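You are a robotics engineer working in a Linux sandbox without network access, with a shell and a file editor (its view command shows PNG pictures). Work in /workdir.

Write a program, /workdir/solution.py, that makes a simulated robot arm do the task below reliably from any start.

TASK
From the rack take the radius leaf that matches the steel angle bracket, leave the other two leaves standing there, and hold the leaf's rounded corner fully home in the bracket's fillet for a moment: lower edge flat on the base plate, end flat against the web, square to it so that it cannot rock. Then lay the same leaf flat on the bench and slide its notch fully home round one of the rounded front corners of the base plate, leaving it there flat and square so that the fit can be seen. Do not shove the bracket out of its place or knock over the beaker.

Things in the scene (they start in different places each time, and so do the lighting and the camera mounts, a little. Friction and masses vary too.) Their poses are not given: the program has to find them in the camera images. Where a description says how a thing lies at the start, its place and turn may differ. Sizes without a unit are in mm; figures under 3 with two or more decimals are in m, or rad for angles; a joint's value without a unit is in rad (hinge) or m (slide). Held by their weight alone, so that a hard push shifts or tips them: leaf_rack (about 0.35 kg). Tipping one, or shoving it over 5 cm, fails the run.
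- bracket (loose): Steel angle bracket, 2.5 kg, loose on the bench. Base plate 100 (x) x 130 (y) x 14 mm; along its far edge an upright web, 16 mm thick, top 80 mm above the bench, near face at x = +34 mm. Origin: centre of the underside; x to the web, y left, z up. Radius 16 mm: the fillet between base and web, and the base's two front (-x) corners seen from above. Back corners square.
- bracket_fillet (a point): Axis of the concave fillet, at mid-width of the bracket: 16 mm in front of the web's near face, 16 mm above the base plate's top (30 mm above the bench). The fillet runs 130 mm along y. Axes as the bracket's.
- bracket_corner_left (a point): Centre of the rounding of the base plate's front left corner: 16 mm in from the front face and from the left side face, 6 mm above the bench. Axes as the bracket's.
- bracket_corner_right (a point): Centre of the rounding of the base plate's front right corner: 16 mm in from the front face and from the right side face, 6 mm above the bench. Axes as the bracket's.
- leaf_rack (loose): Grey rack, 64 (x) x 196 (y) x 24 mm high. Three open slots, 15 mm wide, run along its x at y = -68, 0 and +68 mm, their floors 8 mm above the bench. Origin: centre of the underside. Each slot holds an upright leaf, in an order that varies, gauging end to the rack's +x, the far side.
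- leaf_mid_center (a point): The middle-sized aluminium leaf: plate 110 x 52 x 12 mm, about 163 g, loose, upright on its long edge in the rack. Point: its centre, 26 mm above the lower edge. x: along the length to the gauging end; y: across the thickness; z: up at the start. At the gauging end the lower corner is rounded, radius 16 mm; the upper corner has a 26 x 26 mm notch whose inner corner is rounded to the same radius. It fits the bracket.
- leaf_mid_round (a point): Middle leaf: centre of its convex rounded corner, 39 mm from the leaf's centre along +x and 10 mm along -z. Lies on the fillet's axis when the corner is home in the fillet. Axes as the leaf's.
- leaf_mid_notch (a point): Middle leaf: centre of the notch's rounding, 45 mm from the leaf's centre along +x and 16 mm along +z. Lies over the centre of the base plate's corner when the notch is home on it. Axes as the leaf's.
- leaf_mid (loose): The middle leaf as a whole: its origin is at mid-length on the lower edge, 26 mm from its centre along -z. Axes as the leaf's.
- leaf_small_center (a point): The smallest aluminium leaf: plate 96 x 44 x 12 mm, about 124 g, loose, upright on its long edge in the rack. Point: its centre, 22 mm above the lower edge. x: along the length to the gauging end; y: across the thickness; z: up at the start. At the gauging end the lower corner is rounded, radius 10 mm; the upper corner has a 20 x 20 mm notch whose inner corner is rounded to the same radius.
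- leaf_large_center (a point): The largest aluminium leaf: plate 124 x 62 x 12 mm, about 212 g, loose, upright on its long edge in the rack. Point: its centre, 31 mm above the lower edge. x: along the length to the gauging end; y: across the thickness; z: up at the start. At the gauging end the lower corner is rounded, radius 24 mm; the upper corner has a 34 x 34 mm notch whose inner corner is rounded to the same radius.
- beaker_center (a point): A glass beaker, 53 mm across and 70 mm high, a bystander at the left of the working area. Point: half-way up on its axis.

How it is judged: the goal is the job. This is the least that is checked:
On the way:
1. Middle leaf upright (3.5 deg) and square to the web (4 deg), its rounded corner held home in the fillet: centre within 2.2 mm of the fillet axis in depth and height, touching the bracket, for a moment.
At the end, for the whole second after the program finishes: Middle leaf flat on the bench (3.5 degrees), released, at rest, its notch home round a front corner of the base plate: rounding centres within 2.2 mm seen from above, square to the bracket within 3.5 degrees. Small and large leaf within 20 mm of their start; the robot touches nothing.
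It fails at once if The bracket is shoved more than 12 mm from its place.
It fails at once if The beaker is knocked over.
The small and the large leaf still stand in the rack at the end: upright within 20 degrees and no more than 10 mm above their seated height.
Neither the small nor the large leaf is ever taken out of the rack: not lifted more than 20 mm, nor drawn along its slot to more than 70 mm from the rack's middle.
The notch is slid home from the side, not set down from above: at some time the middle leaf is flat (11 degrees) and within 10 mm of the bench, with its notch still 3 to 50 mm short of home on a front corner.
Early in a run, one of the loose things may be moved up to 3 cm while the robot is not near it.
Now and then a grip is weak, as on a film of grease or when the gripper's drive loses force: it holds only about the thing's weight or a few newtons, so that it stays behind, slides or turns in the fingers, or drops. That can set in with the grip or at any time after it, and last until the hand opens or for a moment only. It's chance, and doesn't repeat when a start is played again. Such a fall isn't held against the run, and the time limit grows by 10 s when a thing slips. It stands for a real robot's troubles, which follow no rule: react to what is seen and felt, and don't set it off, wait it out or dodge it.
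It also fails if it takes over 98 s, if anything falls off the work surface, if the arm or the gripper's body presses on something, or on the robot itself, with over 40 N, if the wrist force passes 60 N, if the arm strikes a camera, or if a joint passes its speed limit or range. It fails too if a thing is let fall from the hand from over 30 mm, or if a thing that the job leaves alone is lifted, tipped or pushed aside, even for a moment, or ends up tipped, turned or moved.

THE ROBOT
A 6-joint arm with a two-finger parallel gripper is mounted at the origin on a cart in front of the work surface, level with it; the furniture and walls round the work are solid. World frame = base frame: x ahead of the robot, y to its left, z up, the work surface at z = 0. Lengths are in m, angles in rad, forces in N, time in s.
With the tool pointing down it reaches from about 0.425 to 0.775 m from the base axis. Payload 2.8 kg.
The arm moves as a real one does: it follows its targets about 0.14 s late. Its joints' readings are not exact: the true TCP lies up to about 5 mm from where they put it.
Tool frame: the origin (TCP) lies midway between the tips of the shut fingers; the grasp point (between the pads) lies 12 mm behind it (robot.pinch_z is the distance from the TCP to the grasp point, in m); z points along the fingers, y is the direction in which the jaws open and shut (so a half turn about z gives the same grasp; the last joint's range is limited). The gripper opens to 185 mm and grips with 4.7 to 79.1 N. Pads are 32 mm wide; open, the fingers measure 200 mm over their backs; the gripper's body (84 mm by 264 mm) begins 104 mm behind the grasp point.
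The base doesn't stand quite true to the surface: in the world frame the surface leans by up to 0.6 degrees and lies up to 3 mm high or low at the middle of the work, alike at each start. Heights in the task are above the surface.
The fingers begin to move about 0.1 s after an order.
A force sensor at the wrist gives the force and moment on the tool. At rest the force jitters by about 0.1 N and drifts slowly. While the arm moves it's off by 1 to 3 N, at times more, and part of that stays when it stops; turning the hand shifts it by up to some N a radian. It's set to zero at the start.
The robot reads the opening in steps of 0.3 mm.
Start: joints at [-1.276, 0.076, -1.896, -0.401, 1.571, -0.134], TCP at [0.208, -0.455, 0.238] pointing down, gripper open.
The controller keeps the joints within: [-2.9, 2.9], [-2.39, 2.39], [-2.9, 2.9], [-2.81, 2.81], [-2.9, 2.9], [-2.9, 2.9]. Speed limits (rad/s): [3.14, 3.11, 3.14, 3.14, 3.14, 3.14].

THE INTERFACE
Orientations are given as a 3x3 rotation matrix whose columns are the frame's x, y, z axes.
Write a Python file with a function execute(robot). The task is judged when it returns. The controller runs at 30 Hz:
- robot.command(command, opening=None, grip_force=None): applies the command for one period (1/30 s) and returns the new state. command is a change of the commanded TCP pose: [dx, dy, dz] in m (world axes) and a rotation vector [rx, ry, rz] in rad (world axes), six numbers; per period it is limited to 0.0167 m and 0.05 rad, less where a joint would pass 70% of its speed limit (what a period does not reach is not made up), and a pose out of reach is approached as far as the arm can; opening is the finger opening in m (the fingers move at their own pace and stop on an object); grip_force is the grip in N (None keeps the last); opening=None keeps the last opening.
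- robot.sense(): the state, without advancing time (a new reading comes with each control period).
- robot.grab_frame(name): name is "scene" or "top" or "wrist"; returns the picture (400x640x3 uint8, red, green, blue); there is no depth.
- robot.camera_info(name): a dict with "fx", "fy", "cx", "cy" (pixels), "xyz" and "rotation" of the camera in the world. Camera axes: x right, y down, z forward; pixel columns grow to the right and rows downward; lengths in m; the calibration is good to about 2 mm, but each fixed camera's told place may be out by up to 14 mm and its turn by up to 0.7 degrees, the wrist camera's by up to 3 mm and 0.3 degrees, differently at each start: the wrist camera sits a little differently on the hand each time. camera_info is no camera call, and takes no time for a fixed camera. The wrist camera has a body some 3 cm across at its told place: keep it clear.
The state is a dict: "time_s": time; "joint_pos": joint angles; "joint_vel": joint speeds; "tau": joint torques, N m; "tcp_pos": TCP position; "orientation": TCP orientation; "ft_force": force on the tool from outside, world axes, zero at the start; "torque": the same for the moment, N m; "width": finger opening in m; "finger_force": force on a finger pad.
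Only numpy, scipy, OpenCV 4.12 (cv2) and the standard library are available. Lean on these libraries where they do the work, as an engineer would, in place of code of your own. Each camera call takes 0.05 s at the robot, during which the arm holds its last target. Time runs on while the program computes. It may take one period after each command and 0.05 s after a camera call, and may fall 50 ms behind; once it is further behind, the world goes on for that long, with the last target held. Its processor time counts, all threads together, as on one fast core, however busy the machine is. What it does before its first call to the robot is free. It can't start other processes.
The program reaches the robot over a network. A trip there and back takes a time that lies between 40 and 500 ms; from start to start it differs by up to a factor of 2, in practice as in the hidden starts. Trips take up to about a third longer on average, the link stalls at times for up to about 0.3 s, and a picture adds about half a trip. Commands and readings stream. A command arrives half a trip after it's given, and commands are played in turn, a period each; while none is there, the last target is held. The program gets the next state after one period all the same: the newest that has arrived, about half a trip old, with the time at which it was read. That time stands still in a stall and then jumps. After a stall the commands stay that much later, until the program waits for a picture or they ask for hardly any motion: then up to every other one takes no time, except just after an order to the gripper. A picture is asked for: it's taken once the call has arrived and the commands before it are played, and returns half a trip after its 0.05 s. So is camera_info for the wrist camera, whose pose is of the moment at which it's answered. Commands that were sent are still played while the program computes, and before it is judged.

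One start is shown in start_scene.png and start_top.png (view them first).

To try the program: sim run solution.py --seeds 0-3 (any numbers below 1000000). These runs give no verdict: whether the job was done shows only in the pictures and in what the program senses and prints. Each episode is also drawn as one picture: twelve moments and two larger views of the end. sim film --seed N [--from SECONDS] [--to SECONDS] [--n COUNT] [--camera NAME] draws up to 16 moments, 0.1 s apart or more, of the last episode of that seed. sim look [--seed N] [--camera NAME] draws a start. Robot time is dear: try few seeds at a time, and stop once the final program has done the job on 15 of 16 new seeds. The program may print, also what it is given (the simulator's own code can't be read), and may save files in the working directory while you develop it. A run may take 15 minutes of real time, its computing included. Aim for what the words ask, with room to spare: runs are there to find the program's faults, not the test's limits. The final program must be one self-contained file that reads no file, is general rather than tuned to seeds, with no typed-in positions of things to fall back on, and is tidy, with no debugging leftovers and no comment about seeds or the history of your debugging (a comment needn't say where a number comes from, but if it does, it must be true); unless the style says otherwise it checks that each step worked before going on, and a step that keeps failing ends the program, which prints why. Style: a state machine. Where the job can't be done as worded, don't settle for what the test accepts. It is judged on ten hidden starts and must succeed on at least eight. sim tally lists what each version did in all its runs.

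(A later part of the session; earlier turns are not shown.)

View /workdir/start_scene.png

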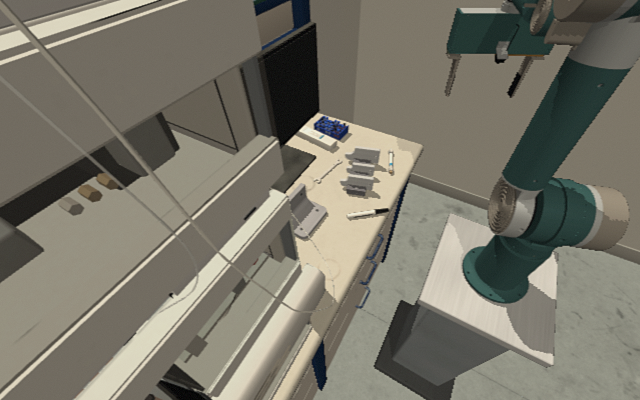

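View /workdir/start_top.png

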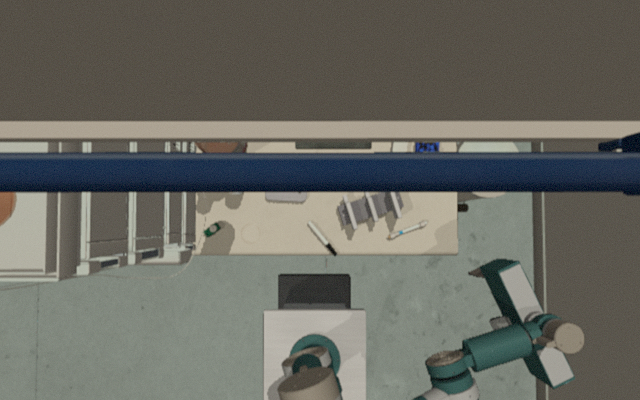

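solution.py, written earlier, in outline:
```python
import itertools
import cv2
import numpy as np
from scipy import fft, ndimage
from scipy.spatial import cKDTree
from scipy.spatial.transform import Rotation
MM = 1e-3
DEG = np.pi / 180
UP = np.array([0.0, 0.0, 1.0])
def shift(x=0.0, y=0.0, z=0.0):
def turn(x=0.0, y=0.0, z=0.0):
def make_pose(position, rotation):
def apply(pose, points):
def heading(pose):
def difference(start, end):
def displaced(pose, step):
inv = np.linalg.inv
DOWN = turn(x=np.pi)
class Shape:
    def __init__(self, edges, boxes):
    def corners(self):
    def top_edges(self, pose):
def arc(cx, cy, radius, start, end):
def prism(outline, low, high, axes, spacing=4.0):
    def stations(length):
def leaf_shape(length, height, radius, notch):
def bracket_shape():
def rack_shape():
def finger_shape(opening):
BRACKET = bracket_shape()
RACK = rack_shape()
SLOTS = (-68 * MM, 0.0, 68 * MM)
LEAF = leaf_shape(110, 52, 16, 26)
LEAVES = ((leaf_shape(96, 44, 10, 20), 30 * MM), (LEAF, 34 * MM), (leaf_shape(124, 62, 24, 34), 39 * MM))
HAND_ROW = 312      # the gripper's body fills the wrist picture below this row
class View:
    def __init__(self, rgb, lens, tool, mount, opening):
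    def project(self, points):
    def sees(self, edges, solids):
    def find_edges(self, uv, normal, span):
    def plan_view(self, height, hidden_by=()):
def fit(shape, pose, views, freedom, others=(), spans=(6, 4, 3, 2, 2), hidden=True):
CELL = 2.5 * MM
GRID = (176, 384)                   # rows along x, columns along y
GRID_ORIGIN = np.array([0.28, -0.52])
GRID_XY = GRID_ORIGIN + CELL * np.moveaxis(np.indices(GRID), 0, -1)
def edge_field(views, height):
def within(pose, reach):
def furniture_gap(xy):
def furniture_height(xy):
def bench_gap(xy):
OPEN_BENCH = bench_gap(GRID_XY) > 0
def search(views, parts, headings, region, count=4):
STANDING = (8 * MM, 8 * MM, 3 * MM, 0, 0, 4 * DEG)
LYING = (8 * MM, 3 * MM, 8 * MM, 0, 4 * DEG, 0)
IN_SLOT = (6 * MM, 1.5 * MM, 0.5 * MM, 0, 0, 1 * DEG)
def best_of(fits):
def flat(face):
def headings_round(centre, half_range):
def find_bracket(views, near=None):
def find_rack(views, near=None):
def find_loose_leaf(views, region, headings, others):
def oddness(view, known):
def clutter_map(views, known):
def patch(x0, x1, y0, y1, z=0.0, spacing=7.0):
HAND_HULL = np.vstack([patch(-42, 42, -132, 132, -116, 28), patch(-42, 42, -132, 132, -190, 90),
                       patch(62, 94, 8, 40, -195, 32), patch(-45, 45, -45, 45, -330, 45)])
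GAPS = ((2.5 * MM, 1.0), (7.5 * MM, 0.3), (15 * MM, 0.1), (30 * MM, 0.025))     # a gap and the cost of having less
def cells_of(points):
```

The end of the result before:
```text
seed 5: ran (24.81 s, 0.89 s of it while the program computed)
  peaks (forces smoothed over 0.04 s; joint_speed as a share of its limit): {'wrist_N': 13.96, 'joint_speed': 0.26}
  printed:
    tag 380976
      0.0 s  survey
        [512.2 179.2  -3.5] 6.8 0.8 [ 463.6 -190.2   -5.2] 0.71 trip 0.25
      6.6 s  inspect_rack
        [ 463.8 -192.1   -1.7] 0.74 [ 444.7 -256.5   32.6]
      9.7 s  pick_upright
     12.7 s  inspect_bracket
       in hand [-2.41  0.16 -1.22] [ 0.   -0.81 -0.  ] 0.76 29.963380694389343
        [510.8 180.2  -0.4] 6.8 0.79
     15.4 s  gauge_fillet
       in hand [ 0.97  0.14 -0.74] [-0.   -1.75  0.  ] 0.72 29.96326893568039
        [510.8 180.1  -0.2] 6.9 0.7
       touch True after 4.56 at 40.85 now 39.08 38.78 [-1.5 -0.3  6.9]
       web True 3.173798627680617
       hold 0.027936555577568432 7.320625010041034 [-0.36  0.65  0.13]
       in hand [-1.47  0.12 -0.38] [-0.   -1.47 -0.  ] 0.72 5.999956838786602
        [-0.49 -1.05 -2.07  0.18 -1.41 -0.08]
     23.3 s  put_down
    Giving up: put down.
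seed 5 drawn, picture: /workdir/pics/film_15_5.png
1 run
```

```bash
cd /workdir; cat > show.py <<'E'
import sys,pickle
from solution import *
np.set_printoptions(precision=2,suppress=True,linewidth=160)
def mkview(d):
    v=View(d['rgb'],d['lens'],d['tool'],d['mount'],d['width'])
    return v
def draw(im,v,parts,k=2):
    im=cv2.resize(im[:340,:,::-1],None,fx=k,fy=k,interpolation=cv2.INTER_CUBIC)
    for (sh,p),c in zip(parts,[(0,0,255),(0,255,0),(0,255,255)]):
        e=sh.edges@p[:3,:3].T;e[:,0]+=p[:3,3]
        uv,_=v.project(e[v.sees(e,parts+v.hand),0])
        for q in uv: cv2.circle(im,tuple(np.round((q+.5)*k-.5).astype(int)),1,c,-1)
    return im
if __name__=='__main__':
    L=pickle.load(open(f'd/run_{sys.argv[1]}.pkl','rb'));ims=[]
    for d in L['views'][int(sys.argv[2]):][:9]:
        v=mkview(d);parts=[(BRACKET,d['bracket'])] if d['bracket'] is not None else []
        if d['in_hand'] is not None: parts.append((LEAF,d['tool']@d['in_hand']))
        elif d['leaf'] is not None: parts.append((LEAF,d['leaf']))
        im=draw(d['rgb'],v,parts)[:,280:920].copy();cv2.putText(im,'%.1f'%d['t'],(5,25),0,.8,(0,255,255),2);ims.append(im)
    while len(ims)%3: ims.append(ims[0]*0)
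    cv2.imwrite('m.png',np.vstack([np.hstack(ims[i:i+3]) for i in range(0,len(ims),3)]))
E
cat > steps.py <<'E'
import sys,pickle,numpy as np
np.set_printoptions(precision=2,suppress=True,linewidth=170)
L=pickle.load(open(f'd/run_{sys.argv[1]}.pkl','rb'))
for T,s in L['steps'][::int(sys.argv[4])]:
    if float(sys.argv[2])<s['time_s']<float(sys.argv[3]): print('%.2f'%s['time_s'],T[:3,3]*1e3,s['tcp_pos']*1e3,s['ft_force'],s['torque']*10,round(s['width']*1e3,1),round(s['finger_force'],1))
E
python3 show.py 380976 4; python3 steps.py 380976 17.5 23.5 3
```

View /workdir/m.png

```text
17.57 [484.45 177.    45.82] [483.77 175.66  45.41] [-1.46 -2.57 -2.22] [-1.15 -0.43  1.15] 11.9 6.0
17.67 [483.77 175.66  45.41] [483.87 175.68  45.26] [-1.49 -2.52 -2.16] [-1.06 -0.42  1.15] 11.9 6.0
17.75 [483.77 175.66  45.08] [483.97 175.71  45.19] [-1.23 -2.47 -2.36] [-1.13 -0.4   1.18] 11.9 6.0
17.86 [483.77 175.66  44.58] [484.11 175.73  45.22] [-1.44 -2.65 -2.37] [-1.26 -0.52  1.13] 11.9 6.0
17.96 [483.77 175.66  44.08] [484.19 175.76  45.26] [-1.41 -2.55 -2.25] [-1.13 -0.49  1.18] 11.9 6.0
18.07 [483.77 175.66  43.59] [484.09 175.73  44.96] [-1.16 -2.68 -2.01] [-1.2  -0.64  1.21] 11.9 6.0
18.17 [483.77 175.66  43.09] [483.8  175.67  44.28] [-1.5  -2.71 -1.86] [-1.12 -0.44  1.28] 11.9 6.0
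18.27 [483.77 175.66  42.59] [483.48 175.6   43.53] [-1.46 -2.49 -2.01] [-1.05 -0.56  1.18] 11.9 6.0
18.37 [483.77 175.66  42.09] [483.91 175.69  43.3 ] [-1.52 -2.34 -1.61] [-0.92 -0.48  1.16] 11.9 6.0
18.47 [483.77 175.66  41.6 ] [484.48 175.82  43.21] [-1.09 -2.36 -1.92] [-0.93 -0.46  1.1 ] 11.9 6.0
18.57 [483.77 175.66  41.1 ] [484.92 175.91  43.01] [-1.16 -2.39 -1.81] [-1.08 -0.39  1.23] 11.9 6.0
18.67 [483.77 175.66  40.6 ] [485.25 175.99  42.73] [-1.49 -2.53 -1.96] [-1.06 -0.28  1.25] 11.9 6.0
18.77 [483.77 175.66  40.11] [485.55 176.05  42.43] [-1.34 -2.54 -1.71] [-1.08 -0.35  1.22] 11.9 6.0
18.87 [483.77 175.66  39.61] [485.8  176.11  42.1 ] [-1.31 -2.49 -1.82] [-1.05 -0.38  1.17] 11.9 6.0
18.95 [483.77 175.66  39.11] [485.49 176.04  41.49] [-1.23 -2.28 -1.76] [-1.02 -0.37  1.19] 11.9 6.0
19.07 [483.77 175.66  38.78] [485.21 175.98  40.85] [-2.53 -2.58  2.31] [-1.37  1.61  1.19] 11.9 6.0
19.16 [483.77 175.66  38.78] [485.11 175.96  40.41] [-2.62 -2.54  2.3 ] [-0.96  1.77  1.22] 11.9 6.0
19.24 [483.77 175.66  38.78] [484.83 175.9   39.79] [-2.42 -2.28  2.15] [-0.9   1.83  1.14] 11.9 6.0
19.37 [483.77 175.66  38.78] [484.59 175.85  39.09] [-2.39 -2.57  4.61] [-1.54  3.23  1.07] 11.9 6.0
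19.47 [483.77 175.66  38.91] [484.67 175.86  39.09] [-3.   -2.73  4.87] [-1.83  4.46  1.13] 11.9 6.0
19.55 [483.77 175.66  39.28] [484.67 175.86  39.09] [-3.3  -3.04  5.58] [-2.1   5.42  1.12] 11.9 6.0
19.64 [483.77 175.66  39.28] [484.67 175.86  39.08] [-3.4  -3.    5.74] [-2.13  5.51  1.15] 11.9 6.0
19.77 [483.77 175.66  39.28] [484.67 175.86  39.08] [-3.44 -2.97  5.65] [-2.09  5.54  1.09] 11.9 6.0
19.86 [483.77 175.66  39.28] [484.66 175.86  39.08] [-3.43 -3.06  5.77] [-2.26  5.57  1.16] 11.9 6.0
19.97 [483.77 175.66  39.28] [484.66 175.86  39.08] [-3.44 -2.96  5.81] [-2.1   5.56  1.19] 11.9 6.0
20.07 [483.86 175.67  39.28] [484.67 175.86  39.08] [-3.39 -2.93  5.72] [-2.18  5.62  1.21] 11.9 6.0
20.17 [484.14 175.71  39.28] [484.67 175.86  39.08] [-3.38 -3.05  5.79] [-2.08  5.5   1.16] 11.9 6.0
20.26 [484.41 175.74  39.28] [484.67 175.86  39.08] [-3.52 -3.04  5.72] [-2.16  5.6   1.08] 11.9 6.0
20.37 [484.68 175.77  39.28] [484.66 175.86  39.08] [-3.45 -2.97  5.75] [-2.15  5.55  1.06] 11.9 6.0
20.46 [484.96 175.8   39.28] [484.66 175.86  39.08] [-3.4  -2.97  5.71] [-2.16  5.51  1.18] 11.9 6.0
20.55 [485.23 175.84  39.28] [484.67 175.86  39.08] [-3.43 -2.99  5.75] [-2.22  5.6   1.21] 11.9 6.0
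20.66 [485.51 175.87  39.28] [484.67 175.86  39.08] [-3.47 -3.03  5.82] [-2.15  5.6   1.09] 11.9 6.0
20.77 [485.78 175.9   39.28] [484.67 175.86  39.08] [-3.31 -2.97  5.79] [-2.13  5.54  1.09] 11.9 6.0
20.87 [486.05 175.93  39.28] [484.7  175.86  39.07] [-4.67 -3.35 11.45] [-2.94  9.45  1.1 ] 11.9 6.0
20.96 [486.33 175.97  39.28] [484.7  175.87  39.06] [-4.78 -3.4  11.64] [-3.09  9.6   1.21] 11.9 6.0
21.07 [486.6  176.    39.28] [484.75 175.89  39.06] [-4.62 -3.27 11.91] [-2.97  9.7   1.06] 11.9 6.0
21.15 [486.88 176.03  39.28] [485.12 175.97  39.07] [-4.34 -3.5  11.02] [-2.78  9.37  1.08] 11.9 6.0
21.27 [487.15 176.07  39.28] [485.55 176.06  39.07] [-4.01 -3.16 10.1 ] [-2.56  9.08  1.13] 11.9 6.0
21.37 [487.42 176.1   39.28] [485.83 176.12  39.07] [-4.18 -3.08 10.64] [-2.72  9.65  1.1 ] 11.9 6.0
21.47 [487.7  176.13  39.28] [486.08 176.18  39.07] [-4.32 -3.12 10.51] [-2.64  9.62  1.09] 11.9 6.0
21.56 [487.97 176.16  39.28] [486.33 176.22  39.08] [-4.62 -2.75 10.64] [-2.16  9.93  1.14] 11.9 6.0
21.64 [488.25 176.2   39.28] [486.59 176.21  39.08] [-4.55 -2.76 10.58] [-1.45  9.84  1.06] 11.9 6.0
21.75 [488.52 176.23  39.28] [486.91 176.22  39.09] [-4.46 -2.86 10.61] [-1.55  9.91  1.09] 11.9 6.0
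21.87 [488.8  176.26  39.28] [487.23 176.23  39.09] [-4.37 -2.71 10.31] [-1.82  9.89  1.24] 11.9 6.0
21.97 [489.07 176.29  39.28] [487.52 176.25  39.09] [-4.48 -2.98 10.45] [-1.9   9.86  0.96] 11.9 6.0
22.07 [489.34 176.33  39.28] [487.79 176.27  39.09] [-5.91 -3.16 11.79] [-2.74 13.55  1.19] 11.9 6.0
22.17 [489.34 176.33  38.62] [487.87 176.29  39.  ] [-6.33 -3.31 11.53] [-3.28 13.76  1.11] 11.9 6.0
22.27 [489.34 176.33  38.38] [487.97 176.3   38.88] [-6.68 -3.51 11.49] [-3.76 14.59  1.12] 11.9 6.0
22.36 [489.34 176.33  38.38] [488.09 176.32  38.78] [-7.02 -3.71 11.37] [-4.32 15.48  1.24] 11.9 6.0
22.47 [489.34 176.33  38.38] [488.27 176.35  38.47] [-4.   -3.45 12.52] [-3.66  8.33  1.11] 11.9 6.0
22.92 [489.34 176.33  38.38] [488.4  176.37  38.12] [-3.35 -3.41 13.1 ] [-3.75  6.46  1.26] 11.9 6.0
23.02 [489.12 176.3   38.55] [488.4  176.37  38.12] [-3.31 -3.48 12.99] [-3.61  6.49  1.28] 11.9 6.0
23.12 [486.55 175.99  40.49] [488.41 176.37  38.13] [-3.38 -3.45 13.14] [-3.69  6.4   1.33] 11.9 6.0
23.23 [483.12 175.58  43.09] [488.41 176.34  38.13] [-4.28 -2.81 13.74] [-1.9   8.72  1.34] 11.9 30.0
23.32 [481.4  175.38  44.38] [488.41 176.34  38.12] [-4.48 -2.49 13.92] [-1.27  9.13  1.28] 11.9 30.0
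```

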